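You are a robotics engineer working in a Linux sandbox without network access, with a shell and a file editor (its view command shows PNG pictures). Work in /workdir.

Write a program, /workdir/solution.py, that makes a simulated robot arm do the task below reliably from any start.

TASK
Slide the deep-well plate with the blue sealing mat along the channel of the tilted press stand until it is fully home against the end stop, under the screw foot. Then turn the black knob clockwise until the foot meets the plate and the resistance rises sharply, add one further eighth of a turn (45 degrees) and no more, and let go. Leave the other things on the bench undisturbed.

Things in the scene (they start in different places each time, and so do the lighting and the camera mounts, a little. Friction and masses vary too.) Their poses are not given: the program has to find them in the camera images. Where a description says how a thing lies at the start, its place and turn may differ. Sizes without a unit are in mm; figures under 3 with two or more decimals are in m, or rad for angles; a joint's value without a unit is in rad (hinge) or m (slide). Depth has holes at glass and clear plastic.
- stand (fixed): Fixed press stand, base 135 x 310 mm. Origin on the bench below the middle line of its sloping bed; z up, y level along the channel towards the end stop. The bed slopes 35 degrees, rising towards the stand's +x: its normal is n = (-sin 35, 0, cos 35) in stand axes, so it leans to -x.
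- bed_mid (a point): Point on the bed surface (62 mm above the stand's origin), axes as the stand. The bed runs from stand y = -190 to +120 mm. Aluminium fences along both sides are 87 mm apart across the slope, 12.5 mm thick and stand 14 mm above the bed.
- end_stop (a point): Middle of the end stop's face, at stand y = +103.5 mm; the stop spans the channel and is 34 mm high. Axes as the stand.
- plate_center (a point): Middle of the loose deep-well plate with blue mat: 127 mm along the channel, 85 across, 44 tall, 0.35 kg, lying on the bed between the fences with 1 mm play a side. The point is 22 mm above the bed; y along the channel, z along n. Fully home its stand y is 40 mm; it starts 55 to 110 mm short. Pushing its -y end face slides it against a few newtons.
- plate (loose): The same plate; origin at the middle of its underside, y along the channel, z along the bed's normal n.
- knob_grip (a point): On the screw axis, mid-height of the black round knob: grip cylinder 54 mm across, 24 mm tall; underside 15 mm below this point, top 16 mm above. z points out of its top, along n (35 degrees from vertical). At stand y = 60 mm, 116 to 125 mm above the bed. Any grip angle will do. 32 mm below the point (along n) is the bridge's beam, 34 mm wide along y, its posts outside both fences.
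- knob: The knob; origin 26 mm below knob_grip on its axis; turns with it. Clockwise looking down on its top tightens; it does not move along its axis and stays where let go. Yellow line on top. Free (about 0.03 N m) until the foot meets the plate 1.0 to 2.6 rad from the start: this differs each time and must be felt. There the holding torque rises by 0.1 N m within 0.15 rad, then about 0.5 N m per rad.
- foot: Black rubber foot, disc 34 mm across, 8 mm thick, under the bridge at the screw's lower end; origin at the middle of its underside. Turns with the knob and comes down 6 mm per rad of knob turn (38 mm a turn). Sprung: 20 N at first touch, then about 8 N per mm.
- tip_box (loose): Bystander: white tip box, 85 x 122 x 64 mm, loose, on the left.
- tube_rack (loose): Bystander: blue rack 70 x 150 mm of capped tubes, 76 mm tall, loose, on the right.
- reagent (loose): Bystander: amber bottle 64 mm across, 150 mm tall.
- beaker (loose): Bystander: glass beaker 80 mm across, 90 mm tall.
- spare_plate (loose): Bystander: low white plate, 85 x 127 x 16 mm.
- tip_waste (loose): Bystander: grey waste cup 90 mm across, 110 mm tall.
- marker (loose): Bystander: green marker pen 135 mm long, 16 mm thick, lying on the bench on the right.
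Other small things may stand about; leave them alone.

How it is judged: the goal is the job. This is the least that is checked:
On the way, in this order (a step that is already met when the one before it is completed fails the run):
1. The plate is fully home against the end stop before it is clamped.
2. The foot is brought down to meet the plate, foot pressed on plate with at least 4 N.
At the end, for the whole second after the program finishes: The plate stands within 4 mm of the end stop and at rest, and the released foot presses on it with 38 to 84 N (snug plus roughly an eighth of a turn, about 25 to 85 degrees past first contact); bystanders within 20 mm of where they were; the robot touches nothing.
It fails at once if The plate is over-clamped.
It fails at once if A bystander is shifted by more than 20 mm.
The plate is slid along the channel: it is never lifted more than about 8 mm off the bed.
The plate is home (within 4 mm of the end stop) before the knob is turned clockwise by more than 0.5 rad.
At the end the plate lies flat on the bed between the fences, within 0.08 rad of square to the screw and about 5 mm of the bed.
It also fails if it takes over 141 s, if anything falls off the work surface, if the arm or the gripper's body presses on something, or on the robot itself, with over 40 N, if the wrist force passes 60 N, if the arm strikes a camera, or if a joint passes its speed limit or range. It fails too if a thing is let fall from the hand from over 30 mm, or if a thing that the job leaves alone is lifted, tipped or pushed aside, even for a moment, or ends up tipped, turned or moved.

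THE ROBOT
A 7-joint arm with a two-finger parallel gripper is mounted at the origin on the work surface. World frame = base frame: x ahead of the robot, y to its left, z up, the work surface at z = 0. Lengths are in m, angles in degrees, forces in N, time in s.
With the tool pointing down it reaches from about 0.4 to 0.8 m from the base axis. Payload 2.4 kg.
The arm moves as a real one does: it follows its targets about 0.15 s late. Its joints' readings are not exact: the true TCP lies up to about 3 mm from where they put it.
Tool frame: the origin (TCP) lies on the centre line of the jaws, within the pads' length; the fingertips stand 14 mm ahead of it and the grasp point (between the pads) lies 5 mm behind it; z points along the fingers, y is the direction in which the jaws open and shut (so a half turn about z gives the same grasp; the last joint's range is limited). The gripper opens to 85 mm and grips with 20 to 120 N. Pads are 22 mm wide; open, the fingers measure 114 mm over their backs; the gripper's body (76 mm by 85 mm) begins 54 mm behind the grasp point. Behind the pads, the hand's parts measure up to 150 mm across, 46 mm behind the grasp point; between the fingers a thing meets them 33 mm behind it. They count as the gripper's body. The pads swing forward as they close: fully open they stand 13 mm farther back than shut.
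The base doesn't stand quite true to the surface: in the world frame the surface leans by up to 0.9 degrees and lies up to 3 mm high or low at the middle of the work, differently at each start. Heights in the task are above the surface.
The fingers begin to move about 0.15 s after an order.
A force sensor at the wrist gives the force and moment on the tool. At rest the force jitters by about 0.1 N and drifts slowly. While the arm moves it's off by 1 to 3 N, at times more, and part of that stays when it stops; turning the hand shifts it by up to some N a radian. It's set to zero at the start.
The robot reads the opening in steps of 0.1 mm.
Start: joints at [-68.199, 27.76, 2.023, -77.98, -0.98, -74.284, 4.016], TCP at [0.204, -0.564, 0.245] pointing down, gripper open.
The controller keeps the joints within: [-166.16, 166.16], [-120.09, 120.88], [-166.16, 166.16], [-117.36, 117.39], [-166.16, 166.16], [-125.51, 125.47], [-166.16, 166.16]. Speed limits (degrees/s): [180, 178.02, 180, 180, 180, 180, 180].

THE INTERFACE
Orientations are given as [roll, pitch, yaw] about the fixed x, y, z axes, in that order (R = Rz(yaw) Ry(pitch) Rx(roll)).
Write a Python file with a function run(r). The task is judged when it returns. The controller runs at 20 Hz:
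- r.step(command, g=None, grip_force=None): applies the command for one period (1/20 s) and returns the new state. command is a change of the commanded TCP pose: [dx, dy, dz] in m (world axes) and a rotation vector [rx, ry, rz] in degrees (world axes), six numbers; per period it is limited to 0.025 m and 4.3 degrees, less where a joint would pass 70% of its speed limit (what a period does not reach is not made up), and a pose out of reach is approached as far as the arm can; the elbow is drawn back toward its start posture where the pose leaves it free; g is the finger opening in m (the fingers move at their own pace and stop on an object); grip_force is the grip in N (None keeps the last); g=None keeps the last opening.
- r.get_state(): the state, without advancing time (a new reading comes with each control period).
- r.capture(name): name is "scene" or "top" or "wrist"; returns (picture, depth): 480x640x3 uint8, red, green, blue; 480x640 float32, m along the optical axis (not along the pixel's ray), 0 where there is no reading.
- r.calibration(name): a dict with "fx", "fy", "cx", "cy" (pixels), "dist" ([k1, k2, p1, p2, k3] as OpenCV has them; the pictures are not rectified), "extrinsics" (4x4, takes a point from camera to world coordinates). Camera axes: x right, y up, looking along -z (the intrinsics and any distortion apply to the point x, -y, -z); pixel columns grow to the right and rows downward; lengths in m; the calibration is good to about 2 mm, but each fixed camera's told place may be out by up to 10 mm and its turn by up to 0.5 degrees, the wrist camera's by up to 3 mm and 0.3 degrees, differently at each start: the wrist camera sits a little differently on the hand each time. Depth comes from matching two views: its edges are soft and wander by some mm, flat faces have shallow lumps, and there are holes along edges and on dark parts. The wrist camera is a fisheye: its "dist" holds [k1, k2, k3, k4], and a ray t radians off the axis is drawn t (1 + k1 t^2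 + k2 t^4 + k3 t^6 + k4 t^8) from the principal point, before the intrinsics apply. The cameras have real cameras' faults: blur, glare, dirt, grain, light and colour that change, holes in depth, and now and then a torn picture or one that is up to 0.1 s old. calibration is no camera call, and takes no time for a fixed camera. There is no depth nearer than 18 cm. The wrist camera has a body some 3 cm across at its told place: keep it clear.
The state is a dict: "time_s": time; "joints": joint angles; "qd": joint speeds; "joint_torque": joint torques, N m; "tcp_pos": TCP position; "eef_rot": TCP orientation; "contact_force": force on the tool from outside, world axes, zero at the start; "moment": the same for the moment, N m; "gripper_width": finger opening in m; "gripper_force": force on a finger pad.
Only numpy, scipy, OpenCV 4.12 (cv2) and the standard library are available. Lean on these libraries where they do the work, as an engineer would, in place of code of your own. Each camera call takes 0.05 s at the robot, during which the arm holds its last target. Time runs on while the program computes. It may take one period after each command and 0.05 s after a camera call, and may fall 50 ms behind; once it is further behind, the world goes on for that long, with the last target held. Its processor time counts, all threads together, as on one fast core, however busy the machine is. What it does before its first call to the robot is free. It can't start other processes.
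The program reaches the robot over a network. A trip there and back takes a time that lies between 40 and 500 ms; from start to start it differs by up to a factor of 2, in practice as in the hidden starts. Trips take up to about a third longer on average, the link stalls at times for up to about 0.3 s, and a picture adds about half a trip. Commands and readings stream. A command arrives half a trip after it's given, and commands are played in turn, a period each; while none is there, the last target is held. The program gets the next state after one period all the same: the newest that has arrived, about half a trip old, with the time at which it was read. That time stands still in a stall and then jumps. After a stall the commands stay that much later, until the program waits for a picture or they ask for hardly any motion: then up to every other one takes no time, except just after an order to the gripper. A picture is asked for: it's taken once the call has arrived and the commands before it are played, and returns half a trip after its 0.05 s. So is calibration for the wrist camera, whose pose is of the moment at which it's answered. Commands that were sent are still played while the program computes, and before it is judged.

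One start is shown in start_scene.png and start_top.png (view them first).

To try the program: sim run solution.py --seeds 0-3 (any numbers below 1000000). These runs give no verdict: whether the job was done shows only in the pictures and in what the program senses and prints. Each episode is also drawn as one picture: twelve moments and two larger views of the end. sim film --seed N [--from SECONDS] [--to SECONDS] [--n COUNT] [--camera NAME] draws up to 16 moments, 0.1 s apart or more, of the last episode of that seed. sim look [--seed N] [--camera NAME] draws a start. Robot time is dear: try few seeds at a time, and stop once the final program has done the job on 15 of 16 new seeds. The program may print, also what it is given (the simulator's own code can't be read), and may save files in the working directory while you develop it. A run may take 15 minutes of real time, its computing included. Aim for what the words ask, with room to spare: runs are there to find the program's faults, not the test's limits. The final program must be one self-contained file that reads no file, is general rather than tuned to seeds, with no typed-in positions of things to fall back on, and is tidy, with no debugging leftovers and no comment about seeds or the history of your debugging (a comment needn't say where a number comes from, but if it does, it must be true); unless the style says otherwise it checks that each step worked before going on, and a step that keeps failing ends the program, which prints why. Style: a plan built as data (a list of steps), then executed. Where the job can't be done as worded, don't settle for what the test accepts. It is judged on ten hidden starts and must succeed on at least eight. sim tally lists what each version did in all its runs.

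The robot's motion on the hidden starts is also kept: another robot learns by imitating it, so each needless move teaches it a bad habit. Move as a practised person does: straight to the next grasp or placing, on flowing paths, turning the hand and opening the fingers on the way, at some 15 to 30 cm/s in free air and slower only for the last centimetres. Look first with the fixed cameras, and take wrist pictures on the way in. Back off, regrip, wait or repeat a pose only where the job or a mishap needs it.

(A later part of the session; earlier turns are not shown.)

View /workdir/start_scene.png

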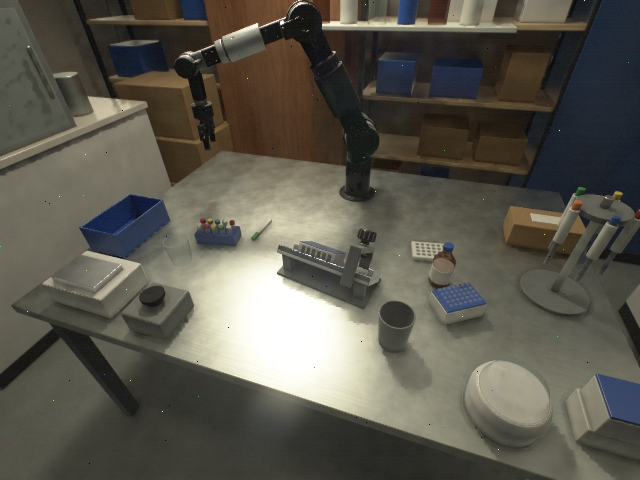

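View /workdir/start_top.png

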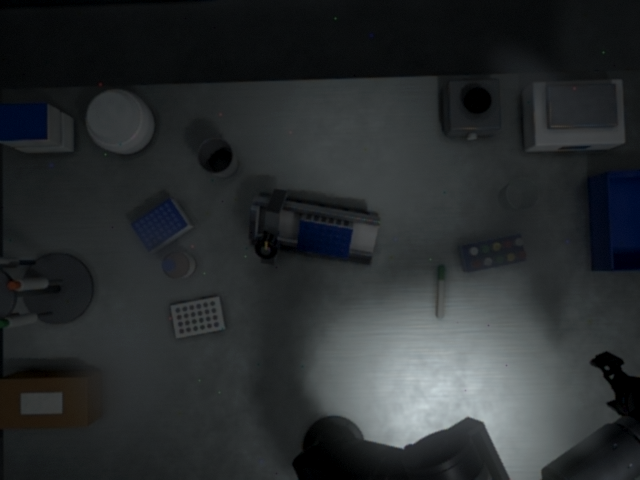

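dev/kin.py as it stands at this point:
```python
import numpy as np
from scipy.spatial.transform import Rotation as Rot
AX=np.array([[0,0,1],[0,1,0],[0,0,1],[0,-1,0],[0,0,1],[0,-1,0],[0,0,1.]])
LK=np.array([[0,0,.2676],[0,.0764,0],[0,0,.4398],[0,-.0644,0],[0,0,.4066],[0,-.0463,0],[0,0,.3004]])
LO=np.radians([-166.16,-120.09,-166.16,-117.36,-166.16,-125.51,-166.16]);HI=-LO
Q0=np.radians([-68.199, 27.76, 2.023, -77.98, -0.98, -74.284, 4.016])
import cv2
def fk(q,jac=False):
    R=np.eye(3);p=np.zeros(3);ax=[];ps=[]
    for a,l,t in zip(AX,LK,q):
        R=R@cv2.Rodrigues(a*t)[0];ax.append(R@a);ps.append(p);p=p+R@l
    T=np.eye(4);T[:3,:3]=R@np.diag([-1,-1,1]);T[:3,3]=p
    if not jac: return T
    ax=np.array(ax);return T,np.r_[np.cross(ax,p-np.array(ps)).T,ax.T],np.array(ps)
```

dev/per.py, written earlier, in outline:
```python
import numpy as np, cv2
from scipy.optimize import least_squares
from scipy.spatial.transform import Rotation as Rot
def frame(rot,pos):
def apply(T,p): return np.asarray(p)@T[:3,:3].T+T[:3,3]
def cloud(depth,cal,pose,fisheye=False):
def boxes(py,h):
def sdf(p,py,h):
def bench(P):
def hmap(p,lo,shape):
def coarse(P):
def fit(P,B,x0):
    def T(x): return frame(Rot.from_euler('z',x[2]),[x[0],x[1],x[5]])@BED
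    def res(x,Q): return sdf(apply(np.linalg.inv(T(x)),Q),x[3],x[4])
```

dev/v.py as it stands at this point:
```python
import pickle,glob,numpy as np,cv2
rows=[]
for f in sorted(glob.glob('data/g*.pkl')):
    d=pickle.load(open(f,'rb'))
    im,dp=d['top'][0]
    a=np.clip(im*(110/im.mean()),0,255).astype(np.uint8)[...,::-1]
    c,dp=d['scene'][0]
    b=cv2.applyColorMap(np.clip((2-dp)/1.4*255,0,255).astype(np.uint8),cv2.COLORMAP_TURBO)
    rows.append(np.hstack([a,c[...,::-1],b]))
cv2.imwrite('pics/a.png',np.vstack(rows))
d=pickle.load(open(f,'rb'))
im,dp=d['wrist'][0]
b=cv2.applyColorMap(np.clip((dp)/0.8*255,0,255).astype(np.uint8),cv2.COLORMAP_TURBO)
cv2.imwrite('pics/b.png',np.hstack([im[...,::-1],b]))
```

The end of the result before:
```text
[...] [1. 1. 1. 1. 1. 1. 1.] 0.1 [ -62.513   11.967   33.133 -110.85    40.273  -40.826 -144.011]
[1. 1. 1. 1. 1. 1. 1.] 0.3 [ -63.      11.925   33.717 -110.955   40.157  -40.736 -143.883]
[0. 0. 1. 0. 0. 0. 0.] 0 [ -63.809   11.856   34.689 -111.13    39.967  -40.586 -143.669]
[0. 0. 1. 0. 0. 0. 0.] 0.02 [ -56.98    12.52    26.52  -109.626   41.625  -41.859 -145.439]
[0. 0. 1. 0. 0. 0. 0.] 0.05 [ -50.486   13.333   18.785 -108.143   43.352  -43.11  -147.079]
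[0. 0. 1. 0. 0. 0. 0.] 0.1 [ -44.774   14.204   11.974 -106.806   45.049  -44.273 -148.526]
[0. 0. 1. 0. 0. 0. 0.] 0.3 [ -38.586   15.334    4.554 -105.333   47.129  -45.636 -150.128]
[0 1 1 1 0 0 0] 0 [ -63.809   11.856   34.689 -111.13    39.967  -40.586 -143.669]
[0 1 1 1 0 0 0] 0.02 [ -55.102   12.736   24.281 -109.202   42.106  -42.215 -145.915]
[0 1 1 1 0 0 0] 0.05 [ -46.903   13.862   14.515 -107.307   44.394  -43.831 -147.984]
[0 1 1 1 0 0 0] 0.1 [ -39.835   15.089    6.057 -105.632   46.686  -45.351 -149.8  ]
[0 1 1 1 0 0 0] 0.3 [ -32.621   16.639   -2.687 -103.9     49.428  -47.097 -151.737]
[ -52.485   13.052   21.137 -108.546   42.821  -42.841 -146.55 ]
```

```bash
cd /workdir; cat > dev/k4.py <<'E'
import sys;sys.path.insert(0,'dev')
from kin import *
from per import *
import pickle
np.set_printoptions(precision=3,suppress=True,linewidth=200)
def follow(q,T,k=.04):
    for it in range(2):
        F,J,_=fk(q,True);e=np.r_[T[:3,3]-F[:3,3],cv2.Rodrigues(T[:3,:3]@F[:3,:3].T)[0].ravel()]
        Ji=np.linalg.pinv(J);q=q+Ji@e
        if it==0:q=q+(np.eye(7)-Ji@J)@(k*np.eye(7)[2]*(Q0-q))
    return q
R0=Rot.from_euler('x',180,degrees=True)
def grip(bed,a,ph): return bed@frame(Rot.from_euler('yz',[a,-ph],degrees=True)*R0,[0,.06,.12])
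def goto(q,T,n=40):
    F=fk(q);dv=(Rot.from_matrix(T[:3,:3]@F[:3,:3].T)).as_rotvec()
    for s in np.linspace(0,1,n): q=follow(q,frame(Rot.from_rotvec(dv*s)*Rot.from_matrix(F[:3,:3]),F[:3,3]*(1-s)+T[:3,3]*s))
    return q
if __name__=='__main__':
  for x,y,yaw in ((.48,-.06,0),(.48,0,14),(.5,.12,-14),(.55,0,0),(.6,0,0),(.65,0,0),(.69,-.06,0)):
    bed=frame(Rot.from_euler('z',yaw,degrees=True),[x,y,0])@BED
    for a in (10,20,30,40,50,60):
        q0=goto(Q0,grip(bed,a,0),80);out=[]
        if np.degrees(q0[3])<-114: continue
        for sg in (-1,1):
            q=q0
            for ph in range(0,112,2):
                T=grip(bed,a,sg*ph);q1=follow(q,T)
                if np.degrees(q1[3])<-114 or (abs(q1)>HI-.05).any():break
                q=q1
            out.append('%4d d=%.3f %s'%(sg*ph,np.linalg.norm(apply(T,[0,0,-.3004])-[0,0,.2676]),np.degrees(q).astype(int)))
        print(x,y,yaw,'a',a,*out)
  d=pickle.load(open('data/m_0.679.pkl','rb'))
  for T,s in d['log'][55:110]: print('%.2f'%s['time_s'],T[:3,3],s['tcp_pos'])
E
OMP_NUM_THREADS=1 python3 dev/k4.py
```

```text
0.48 -0.06 0 a 50  -38 d=0.496 [   7   18   15 -113  -27  -70   10]   70 d=0.435 [ -30   20    3 -113   46  -69    0]
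0.48 -0.06 0 a 60  -58 d=0.499 [  18   26   12 -113  -39  -79   12]   86 d=0.428 [ -37   29    3 -113   56  -78   -4]
0.48 0 14 a 50  -22 d=0.493 [   5   15   18 -113  -18  -68    4]   80 d=0.433 [ -27   23    3 -113   48  -73   -3]
0.48 0 14 a 60  -42 d=0.500 [  17   22   15 -113  -32  -76    8]   96 d=0.427 [ -33   32    3 -113   57  -82   -7]
0.5 0.12 -14 a 30  -96 d=0.510 [  39   26   14 -113  -52  -72   14]   10 d=0.489 [   9   12   21 -113   -7  -48   55]
0.5 0.12 -14 a 40 -110 d=0.521 [  45   34   11 -111  -58  -81    9]   36 d=0.458 [   4   12   13 -113   21  -44   44]
0.5 0.12 -14 a 50 -110 d=0.556 [  47   41    9 -105  -57  -91    9]   48 d=0.444 [  -2   15   10 -113   40  -49   30]
0.5 0.12 -14 a 60 -110 d=0.589 [  48   48    8  -99  -56 -100   10]   56 d=0.440 [  -8   20    9 -112   52  -57   19]
0.55 0 0 a 30  -26 d=0.495 [   5   14   16 -113  -22  -52   14]   44 d=0.455 [ -10   12   10 -113   24  -45   18]
0.55 0 0 a 40  -62 d=0.500 [  20   21   11 -113  -44  -63    9]   70 d=0.438 [ -19   17    6 -113   48  -53   11]
0.55 0 0 a 50  -80 d=0.500 [  29   29    8 -113  -54  -73   10]   84 d=0.430 [ -26   24    5 -113   61  -63    4]
0.55 0 0 a 60  -92 d=0.503 [  35   36    5 -113  -61  -82   12]   94 d=0.429 [ -31   32    5 -113   69  -72   -1]
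0.6 0 0 a 20  -14 d=0.493 [   0   14   16 -113  -19  -39   18]   42 d=0.463 [  -6   13   11 -113   15  -33   29]
0.6 0 0 a 30  -62 d=0.502 [  17   20    9 -113  -46  -52    5]   76 d=0.439 [ -16   16    8 -113   49  -40   20]
0.6 0 0 a 40  -82 d=0.500 [  26   26    6 -113  -59  -61    5]   90 d=0.429 [ -23   21    7 -113   65  -50   10]
0.6 0 0 a 50  -94 d=0.501 [  32   33    3 -113  -66  -70    7]   98 d=0.430 [ -28   28    7 -113   73  -60    3]
0.6 0 0 a 60 -106 d=0.496 [  37   41    0 -113  -74  -79   10]  108 d=0.424 [ -33   36    7 -113   82  -71   -3]
0.65 0 0 a 20  -66 d=0.501 [  14   20    7 -113  -49  -39    0]   88 d=0.443 [ -12   16   10 -113   48  -25   36]
0.65 0 0 a 30  -86 d=0.501 [  22   25    4 -113  -63  -48    0]   98 d=0.434 [ -19   20    9 -113   68  -35   20]
0.65 0 0 a 40  -98 d=0.500 [  29   31    1 -113  -72  -57    2]  106 d=0.428 [ -25   25    8 -113   81  -47    9]
0.65 0 0 a 50 -108 d=0.498 [  34   37   -1 -113  -79  -67    5]  110 d=0.435 [ -29   32    8 -113   87  -58    2]
0.65 0 0 a 60 -110 d=0.522 [  37   45   -3 -110  -80  -76    7]  110 d=0.462 [ -32   39    9 -109   86  -69    0]
0.69 -0.06 0 a 10  -62 d=0.497 [   2   20    6 -113  -42  -22  -13]  110 d=0.457 [  -7   19    4 -111   41  -15   66]
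0.69 -0.06 0 a 20  -84 d=0.496 [  12   23    0 -113  -62  -30  -10]  110 d=0.453 [ -20   20   10 -111   66  -25   35]
0.69 -0.06 0 a 30  -94 d=0.497 [  19   27   -1 -113  -73  -40   -4]  110 d=0.459 [ -26   24    9 -110   76  -37   20]
0.69 -0.06 0 a 40 -102 d=0.497 [  24   32   -3 -113  -81  -50    0]  110 d=0.473 [ -30   30    9 -107   80  -49   12]
0.69 -0.06 0 a 50 -110 d=0.496 [  29   38   -5 -113  -88  -60    5]  110 d=0.496 [ -33   36    9 -103   80  -60    8]
0.69 -0.06 0 a 60 -110 d=0.524 [  32   46   -7 -109  -86  -70    7]  110 d=0.524 [-35  43   9 -99  80 -71   6]
3.60 [ 0.54  -0.202  0.225] [ 0.484 -0.272  0.242]
3.65 [ 0.541 -0.201  0.224] [ 0.491 -0.264  0.241]
3.70 [ 0.542 -0.201  0.224] [ 0.497 -0.257  0.24 ]
6.15 [ 0.542 -0.2    0.224] [ 0.542 -0.2    0.225]
6.20 [ 0.542 -0.198  0.224] [ 0.542 -0.2    0.225]
6.24 [ 0.542 -0.195  0.225] [ 0.542 -0.2    0.225]
6.29 [ 0.543 -0.191  0.225] [ 0.542 -0.2    0.225]
6.34 [ 0.543 -0.185  0.226] [ 0.542 -0.2    0.225]
6.41 [ 0.544 -0.179  0.227] [ 0.542 -0.2    0.225]
6.46 [ 0.545 -0.171  0.228] [ 0.542 -0.2    0.225]
6.51 [ 0.546 -0.162  0.229] [ 0.542 -0.2    0.225]
6.56 [ 0.547 -0.151  0.23 ] [ 0.542 -0.2    0.225]
6.62 [ 0.548 -0.14   0.232] [ 0.542 -0.2    0.225]
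6.67 [ 0.549 -0.128  0.233] [ 0.542 -0.2    0.225]
6.72 [ 0.551 -0.115  0.235] [ 0.542 -0.199  0.225]
6.73 [ 0.552 -0.103  0.236] [ 0.542 -0.199  0.225]
6.78 [ 0.553 -0.091  0.238] [ 0.543 -0.198  0.225]
6.83 [ 0.554 -0.079  0.239] [ 0.543 -0.196  0.225]
6.88 [ 0.556 -0.066  0.241] [ 0.544 -0.192  0.226]
6.93 [ 0.557 -0.054  0.242] [ 0.544 -0.187  0.226]
6.97 [ 0.558 -0.042  0.244] [ 0.544 -0.181  0.227]
7.01 [ 0.559 -0.03   0.245] [ 0.545 -0.177  0.227]
7.06 [ 0.56  -0.02   0.247] [ 0.546 -0.169  0.228]
7.16 [ 0.561 -0.011  0.248] [ 0.548 -0.149  0.231]
7.21 [ 0.562 -0.003  0.249] [ 0.549 -0.138  0.232]
7.26 [0.563 0.004 0.25 ] [ 0.55  -0.126  0.233]
7.31 [0.563 0.009 0.25 ] [ 0.551 -0.113  0.235]
7.36 [0.564 0.013 0.251] [ 0.552 -0.101  0.236]
7.41 [0.564 0.016 0.251] [ 0.553 -0.089  0.238]
7.47 [0.564 0.018 0.251] [ 0.554 -0.078  0.239]
7.52 [0.564 0.019 0.251] [ 0.555 -0.069  0.241]
8.83 [0.564 0.019 0.251] [0.563 0.009 0.25 ]
8.88 [0.564 0.019 0.251] [0.563 0.009 0.25 ]
8.94 [0.564 0.019 0.251] [0.563 0.009 0.25 ]
8.99 [0.564 0.019 0.251] [0.563 0.009 0.25 ]
9.04 [0.564 0.019 0.251] [0.563 0.009 0.25 ]
9.07 [0.564 0.019 0.251] [0.563 0.009 0.25 ]
9.12 [0.564 0.019 0.251] [0.563 0.009 0.25 ]
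9.18 [0.564 0.019 0.251] [0.563 0.009 0.25 ]
9.23 [0.564 0.019 0.251] [0.563 0.009 0.25 ]
9.28 [0.564 0.019 0.251] [0.563 0.009 0.25 ]
9.35 [0.564 0.019 0.251] [0.563 0.009 0.25 ]
9.40 [0.564 0.019 0.251] [0.563 0.009 0.25 ]
9.44 [0.564 0.019 0.251] [0.563 0.008 0.251]
9.49 [0.564 0.019 0.251] [0.563 0.008 0.25 ]
9.54 [0.564 0.019 0.251] [0.563 0.008 0.25 ]
9.61 [0.564 0.019 0.251] [0.563 0.008 0.25 ]
9.62 [0.564 0.019 0.251] [0.563 0.008 0.25 ]
9.62 [0.564 0.019 0.251] [0.563 0.008 0.25 ]
9.74 [0.564 0.019 0.251] [0.563 0.008 0.25 ]
9.78 [0.564 0.019 0.251] [0.563 0.008 0.25 ]
9.78 [0.564 0.019 0.251] [0.563 0.008 0.25 ]
9.83 [0.564 0.019 0.251] [0.563 0.008 0.25 ]
9.88 [0.564 0.019 0.251] [0.563 0.008 0.25 ]
9.99 [0.564 0.019 0.251] [0.563 0.008 0.25 ]
```

```bash
cd /workdir; cat > dev/exp1.py <<'E'
def tool(bed,p,slant,swing=0,lean=0):
    return bed@frame(Rot.from_euler('yzx',[slant,-swing,0],degrees=True)*Rot.from_euler('x',180+lean,degrees=True),p)
def run(r):
    out={}
    out['top_cal']=cal=r.calibration('top'); out['top']=r.capture('top')
    P,_,_=cloud(out['top'][1],cal,cal['extrinsics']); P=P[(P[:,0]>.2)&(P[:,0]<.85)&(abs(P[:,1])<.5)]
    B=bench(P); s,x=coarse(apply(np.linalg.inv(B),P)); print(s,x)
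    bed=B@frame(Rot.from_euler('z',x[2]),[x[0],x[1],0])@BED; out['bed0']=bed
    wc=r.calibration('wrist'); a=Arm(r); mount=np.linalg.inv(a.cmd)@wc['extrinsics']
    out['marks']=marks={}
    def mark(n): marks[n]=len(a.log)
    def hold(n,g=None,f=None):
        for _ in range(n): a.step(a.cmd,g,f)
    try:
        view=tool(bed,apply(np.linalg.inv(BED),[-.045,-.17,.22]),35,0,15)
        a.glide([view],g=0.0);hold(6)
        im=r.capture('wrist');st=r.get_state();cam=pose_of(st)@mount
        out['w']=[(im,st,dict(wc,extrinsics=cam),a.cmd)]
        P,N=grid(im[1],wc,cam);bed,py,h,q=icp(P,N,cam[:3,3],bed,-.04,.12,True);print(py,h,q,apply(bed,[0,.06,h]));out['fit']=bed,py,h
        print('err',(st['tcp_pos']-a.cmd[:3,3])*1000)
        off=.0635+.011
        push=lambda y,w=.03: tool(bed,[0,y-off,w],35,0,15)
        mark('down');a.glide([push(py-.04,.05),push(py-.015)],.2)
        mark('push');a.glide([push(.033)],.05)
        mark('creep');y=.033;hold(14);F0=a.state['contact_force']@bed[:3,1];print('F0',F0)
        while y<.05 and a.state['contact_force']@bed[:3,1]>F0-8: y+=.0002;a.step(push(y))
        hold(20);print('y',y,apply(np.linalg.inv(bed),a.state['tcp_pos'])[1]+off,a.state['contact_force']@bed[:3,:3])
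        mark('back');SL,S0,S1=55,-45,70
        c=np.array([0,.06,h])
        def g(s,up=0): return tool(bed,c+[0,0,up],SL,s)
        a.glide([push(y-.03,.05),tool(bed,[0,-.06,.17],45,0,5)],.2)
        a.glide([g(S0,.08),g(S0,.06),g(S0)],.2,g=.085)
        need=np.degrees(1+(h-.116)/.006)+45;print('need',need);done=0
        while done<need-1:
            hold(12);mark('close%d'%done);F0=a.state['contact_force'].copy()
            def adm(s,gg=None,f=None):
                c[:]+=(a.state['contact_force']-F0)@bed[:3,:3]*.0001*DT
                a.step(g(s),gg,f)
                if np.linalg.norm(a.state['contact_force'])>45: raise RuntimeError('force')
            for _ in range(40): adm(S0,0.0,40)
            print(a.state['gripper_width'],a.state['gripper_force'],c,a.state['contact_force'])
            mark('turn%d'%done);n=min(S1-S0,need-done);s=S0;v=0
            while s<S0+n-1e-6:
                v=min(v+3,30,np.sqrt(2*60*(S0+n-s)));s=min(s+v*DT,S0+n);adm(s)
            for _ in range(20): adm(s)
            mark('open%d'%done);done+=n;print(c,a.state['contact_force'],a.state['joints'])
            hold(20,.085)
            if done<need-1:
                mark('ret')
                for u in np.linspace(0,1,60): a.step(g(s+(S0-s)*(3*u*u-2*u**3)))
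        a.glide([g(s,.06)],.2);hold(10)
    finally:
        out['log']=a.log
        pickle.dump(out,open('/workdir/data/e_%.3f.pkl'%x[0],'wb'))
E
(cat dev/per.py; sed 1d dev/icp.py; sed '/^def run/,$d' dev/mot.py; cat dev/exp1.py) > dev/run2.py; sim run dev/run2.py --seeds 11
```

```text
seed 11: ran (25.72 s, 0.35 s of it while the program computed)
  peaks (forces smoothed over 0.04 s; joint_speed as a share of its limit): {'wrist_N': 14.93, 'joint_speed': 0.24}
  printed:
    0.9488505721092224 [ 0.495      -0.08       -0.17453293]
       n 12478 0.78 info [2307.  732. 5066.  317.  249.]
    -0.018276108623801225 0.11676806292052706 0.0006646040866124464 [ 0.44621566 -0.00451888  0.15127413]
    err [-0.07036688 -0.04052193 -0.0360948 ]
    F0 -0.9849599325084566
    y 0.04319999999999994 0.03825504399894609 [  1.78085114 -14.29610779   3.3243357 ]
    need 109.63024013753105
    0.052688 42.253138024479995 [0.00081452 0.05952536 0.11724941] [ 4.27866712 -2.95138609  6.06278961]
    [0.00151968 0.06009892 0.11773142] [ 4.89362385  6.88099589 -1.14492072] [ -24.29209921   25.10649843   -3.00110215 -109.61546842   52.02953269
      -69.33287145    2.92980721]
seed 11 drawn, picture: /workdir/pics/film_7_11.png
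1 run
```

View /workdir/pics/film_7_11.png

```bash
cd /workdir; cat > dev/plot.py <<'E'
import numpy as np,cv2
COL=[(0,0,220),(0,150,0),(220,0,0),(0,0,0),(200,0,200),(0,150,200)]
def plot(x,Y,title='',w=900,h=300,ylim=None,marks=()):
    im=np.full((h,w,3),255,np.uint8);Y=np.array(Y,float);Y=Y.reshape(len(x),-1);x=np.array(x)
    lo,hi=ylim or (np.nanmin(Y),np.nanmax(Y));pad=(hi-lo)*.05+1e-9;lo-=pad;hi+=pad
    X=lambda v:(50+(v-x.min())/(np.ptp(x)+1e-9)*(w-60)).astype(int);V=lambda v:((hi-v)/(hi-lo)*(h-20)).astype(int)
    def ticks(a,b):
        s=10**np.floor(np.log10((b-a)/5));s*=[1,2,2,5,5,5,5,5,10,10,10][int((b-a)/5/s)-1];return np.arange(np.ceil(a/s)*s,b,s)
    for t in ticks(lo,hi): cv2.line(im,(50,V(t)),(w,V(t)),(225,)*3);cv2.putText(im,'%.3g'%round(t,6),(2,V(t)+4),0,.4,(0,0,0))
    for t in ticks(x.min(),x.max()): cv2.line(im,(X(t),0),(X(t),h-20),(225,)*3);cv2.putText(im,'%.3g'%t,(X(t)-8,h-5),0,.4,(0,0,0))
    for t in marks: cv2.line(im,(X(np.array(t)),0),(X(np.array(t)),h-20),(0,180,255))
    for k in range(Y.shape[1]): cv2.polylines(im,[np.c_[X(x),V(Y[:,k])].astype(np.int32)],False,COL[k],1,cv2.LINE_AA)
    cv2.putText(im,title,(60,14),0,.5,(0,0,0));return im
E
cat > dev/a1.py <<'E'
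import sys;sys.path.insert(0,'dev')
from per import *;from plot import *
import pickle
np.set_printoptions(precision=4,suppress=True,linewidth=200)
d=pickle.load(open(sys.argv[1],'rb'));L=d['log'];mk=d['marks'];bed,py,h=d['fit'];print(mk)
g=lambda k:np.array([s[k] for _,s in L]);t=g('time_s');F=g('contact_force');M=g('moment');p=g('tcp_pos');R=Rot.from_euler('xyz',g('eef_rot'),degrees=True);z=R.as_matrix()[:,:,2]
I=np.linalg.inv(bed);pb=apply(I,p);cb=apply(I,np.array([T[:3,3] for T,_ in L]));i=np.arange(len(L))
free=(i<mk['down']+20)|((i>mk['back']+25)&(i<mk['close0']))
G=np.cross(z,[0,0,-1]);k=(G[free]*M[free]).sum()/(G[free]**2).sum();print('mgl',k,(M-k*G)[free].std(0))
Mc=M-k*G
s=slice(mk['push'],mk['back']+20)
X=np.cross(z,F-F[mk['push']-5])[s];print('lever',(X*Mc[s]).sum()/(X*X).sum())
ims=[plot(i[s],(F@bed[:3,:3])[s],'push F'),plot(i[s],np.c_[cb[:,1],pb[:,1]][s]*1000+74.5,'y',ylim=(25,46))]
s=slice(mk['close0']-20,len(L));n=bed[:3,2]
jb=R.as_matrix()[:,:,1]@bed[:3,:3];ang=np.degrees(np.arctan2(-jb[:,0],-jb[:,1]))
ims+=[plot(i[s],(F@bed[:3,:3])[s],'F',marks=[v for v in mk.values() if v>s.start]),plot(i[s],np.c_[ang,g('gripper_width')*1000,g('gripper_force')][s],'ang,width,force')]
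ims+=[plot(i[s],np.c_[pb-[0,.06,h],cb-[0,.06,h]][s]*1000,'pos',ylim=(-3,3)),plot(i[s],(Mc@bed[:3,:3])[s],'M raw')]
for lev in (.16,.17,.18,.19):
    Mk=Mc-lev*np.cross(z,F); ims.append(plot(i[s],(Mk@bed[:3,:3])[s],'Mk %.2f'%lev))
cv2.imwrite('pics/a.png',np.vstack([np.hstack(ims[k:k+2]) for k in range(0,len(ims),2)]))
E
python3 dev/a1.py data/e_0.495.pkl
```

View /workdir/pics/a.png

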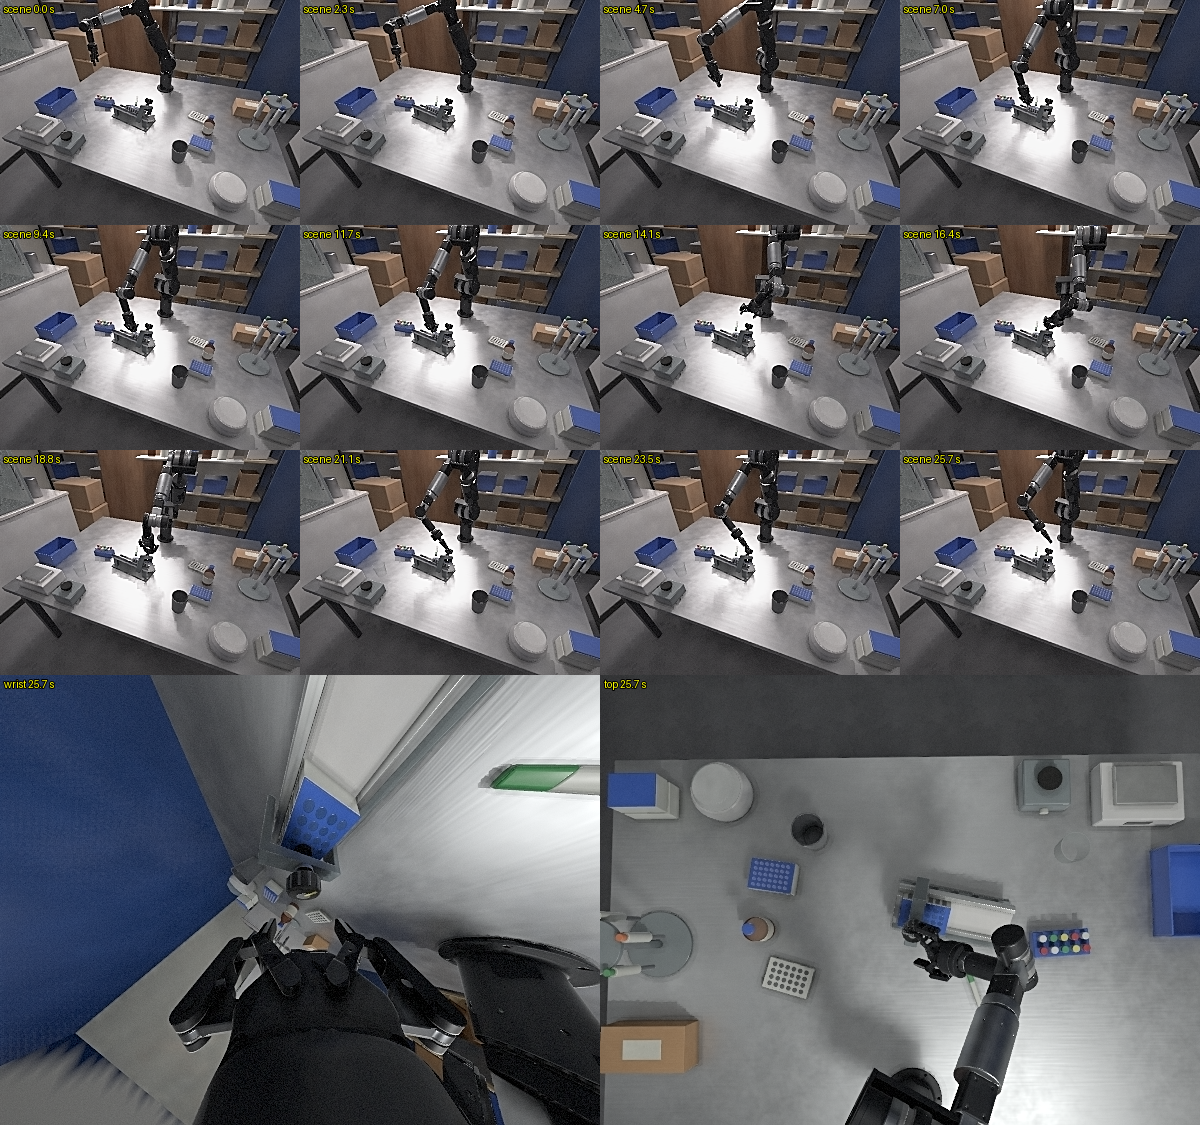

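```text
{'down': 48, 'push': 72, 'creep': 101, 'back': 186, 'close0': 252, 'turn0': 292, 'open0': 393}
mgl 0.6619932550336627 [0.0173 0.0141 0.0108]
lever 0.16966084553513805
```

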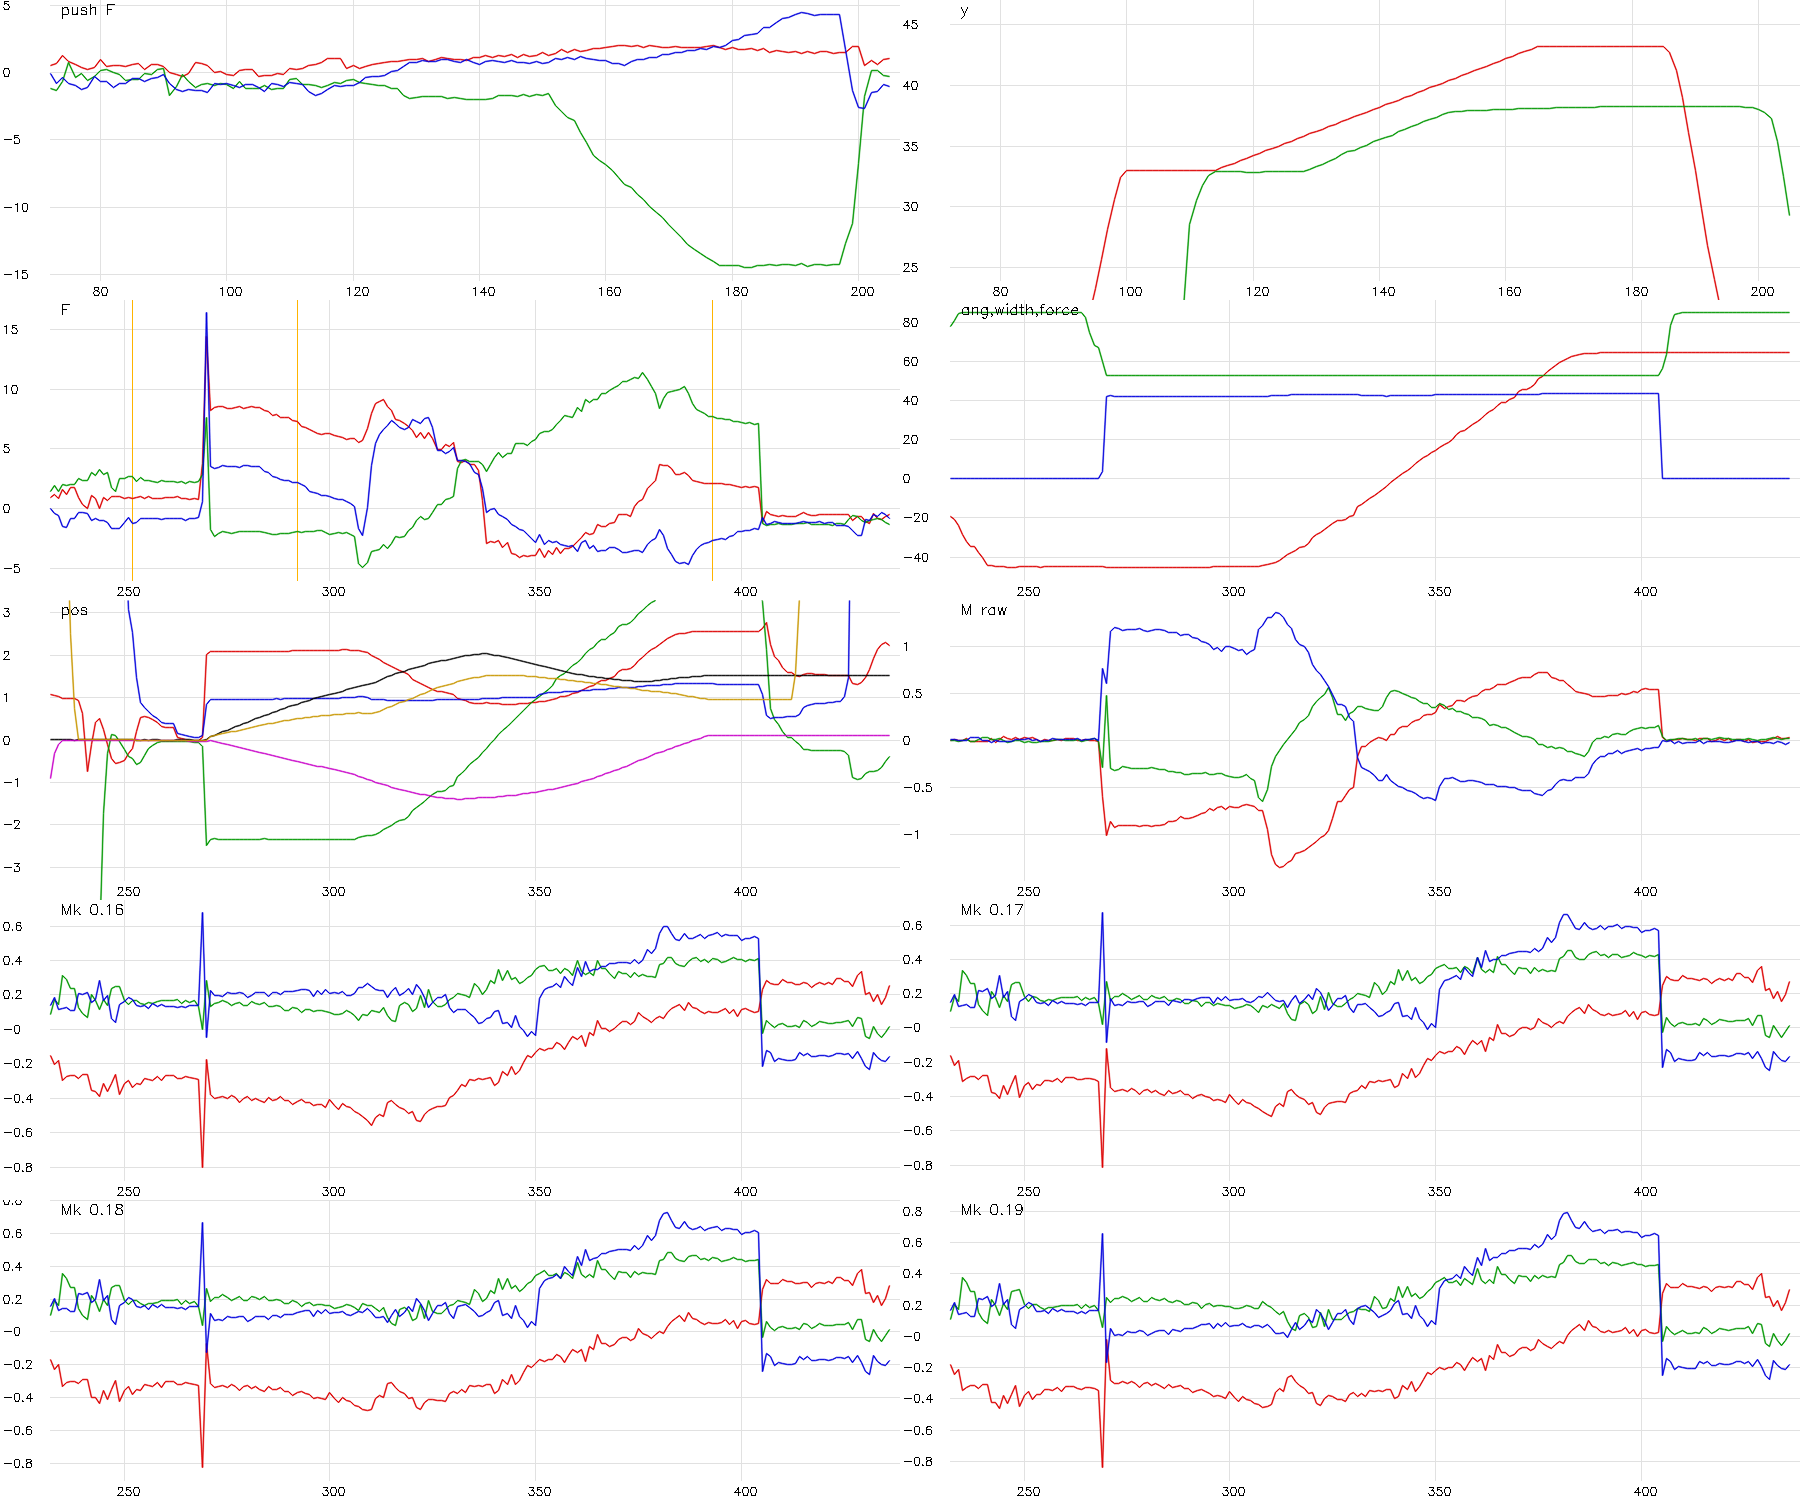

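```bash
cd /workdir; cat > dev/a2.py <<'E'
import sys;sys.path.insert(0,'dev')
from per import *;from plot import *
import pickle
np.set_printoptions(precision=2,suppress=True,linewidth=200)
ims=[]
for fs in (['m_0.490','e_0.495'],['m_0.679']):
    L=[]
    for f in fs:
        d=pickle.load(open('data/%s.pkl'%f,'rb'));l=d['log']
        if 'marks' in d: mk=d['marks'];l=l[:mk['push']+10]+l[mk['back']+20:mk['close0']+10]+l[mk['open0']+15:]
        L+=l
    g=lambda k:np.array([s[k] for _,s in L]);F=g('contact_force');q=np.radians(g('joints'));R=Rot.from_euler('xyz',g('eef_rot'),degrees=True)
    Ft=R.inv().apply(F);one=np.ones((len(L),1))
    rv=(R*R[0].inv()).as_rotvec();Rm=R.as_matrix()
    feats={'none':one,'rv':rv,'rv1':np.c_[rv,one],'q567':np.c_[q[:,4:]-q[0,4:]],'q567+1':np.c_[q[:,4:],one],'q7':np.c_[q[:,6:],one],'grav':np.c_[Rm[:,2,:],one],'R':np.c_[Rm.reshape(-1,9),one],'q':np.c_[q,one]}
    for n,A in feats.items():
        print(fs,n,*[(Y-A@np.linalg.lstsq(A,Y,rcond=None)[0]).std(0) for Y in (F,Ft)])
    i=np.arange(len(L));ims+=[plot(i,F,'Fw'),plot(i,Ft,'Ft'),plot(i,rv,'rv'),plot(i,q[:,4:],'q567')]
cv2.imwrite('pics/a.png',np.vstack([np.hstack(ims[k:k+2]) for k in range(0,len(ims),2)]))
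E
python3 dev/a2.py
```

View /workdir/pics/a.png

```text
['m_0.490', 'e_0.495'] none [0.88 1.04 0.59] [0.78 0.7  0.51]
['m_0.490', 'e_0.495'] rv [0.52 0.52 0.51] [0.46 0.39 0.46]
['m_0.490', 'e_0.495'] rv1 [0.51 0.52 0.51] [0.46 0.39 0.43]
['m_0.490', 'e_0.495'] q567 [0.7  0.83 0.5 ] [0.85 0.53 0.53]
['m_0.490', 'e_0.495'] q567+1 [0.57 0.83 0.5 ] [0.67 0.53 0.49]
['m_0.490', 'e_0.495'] q7 [0.77 0.9  0.56] [0.77 0.63 0.51]
['m_0.490', 'e_0.495'] grav [0.63 0.59 0.38] [0.49 0.43 0.46]
['m_0.490', 'e_0.495'] R [0.38 0.37 0.36] [0.38 0.36 0.37]
['m_0.490', 'e_0.495'] q [0.43 0.5  0.41] [0.43 0.39 0.39]
['m_0.679'] none [0.56 0.54 0.44] [0.49 0.65 0.47]
['m_0.679'] rv [0.29 0.43 0.35] [0.4  0.37 0.35]
['m_0.679'] rv1 [0.29 0.43 0.34] [0.39 0.37 0.35]
['m_0.679'] q567 [0.3  0.42 0.36] [0.4  0.35 0.35]
['m_0.679'] q567+1 [0.3  0.42 0.36] [0.39 0.35 0.34]
['m_0.679'] q7 [0.44 0.51 0.42] [0.43 0.56 0.47]
['m_0.679'] grav [0.31 0.45 0.34] [0.37 0.43 0.34]
['m_0.679'] R [0.29 0.35 0.32] [0.32 0.32 0.32]
['m_0.679'] q [0.29 0.34 0.32] [0.35 0.33 0.32]
```

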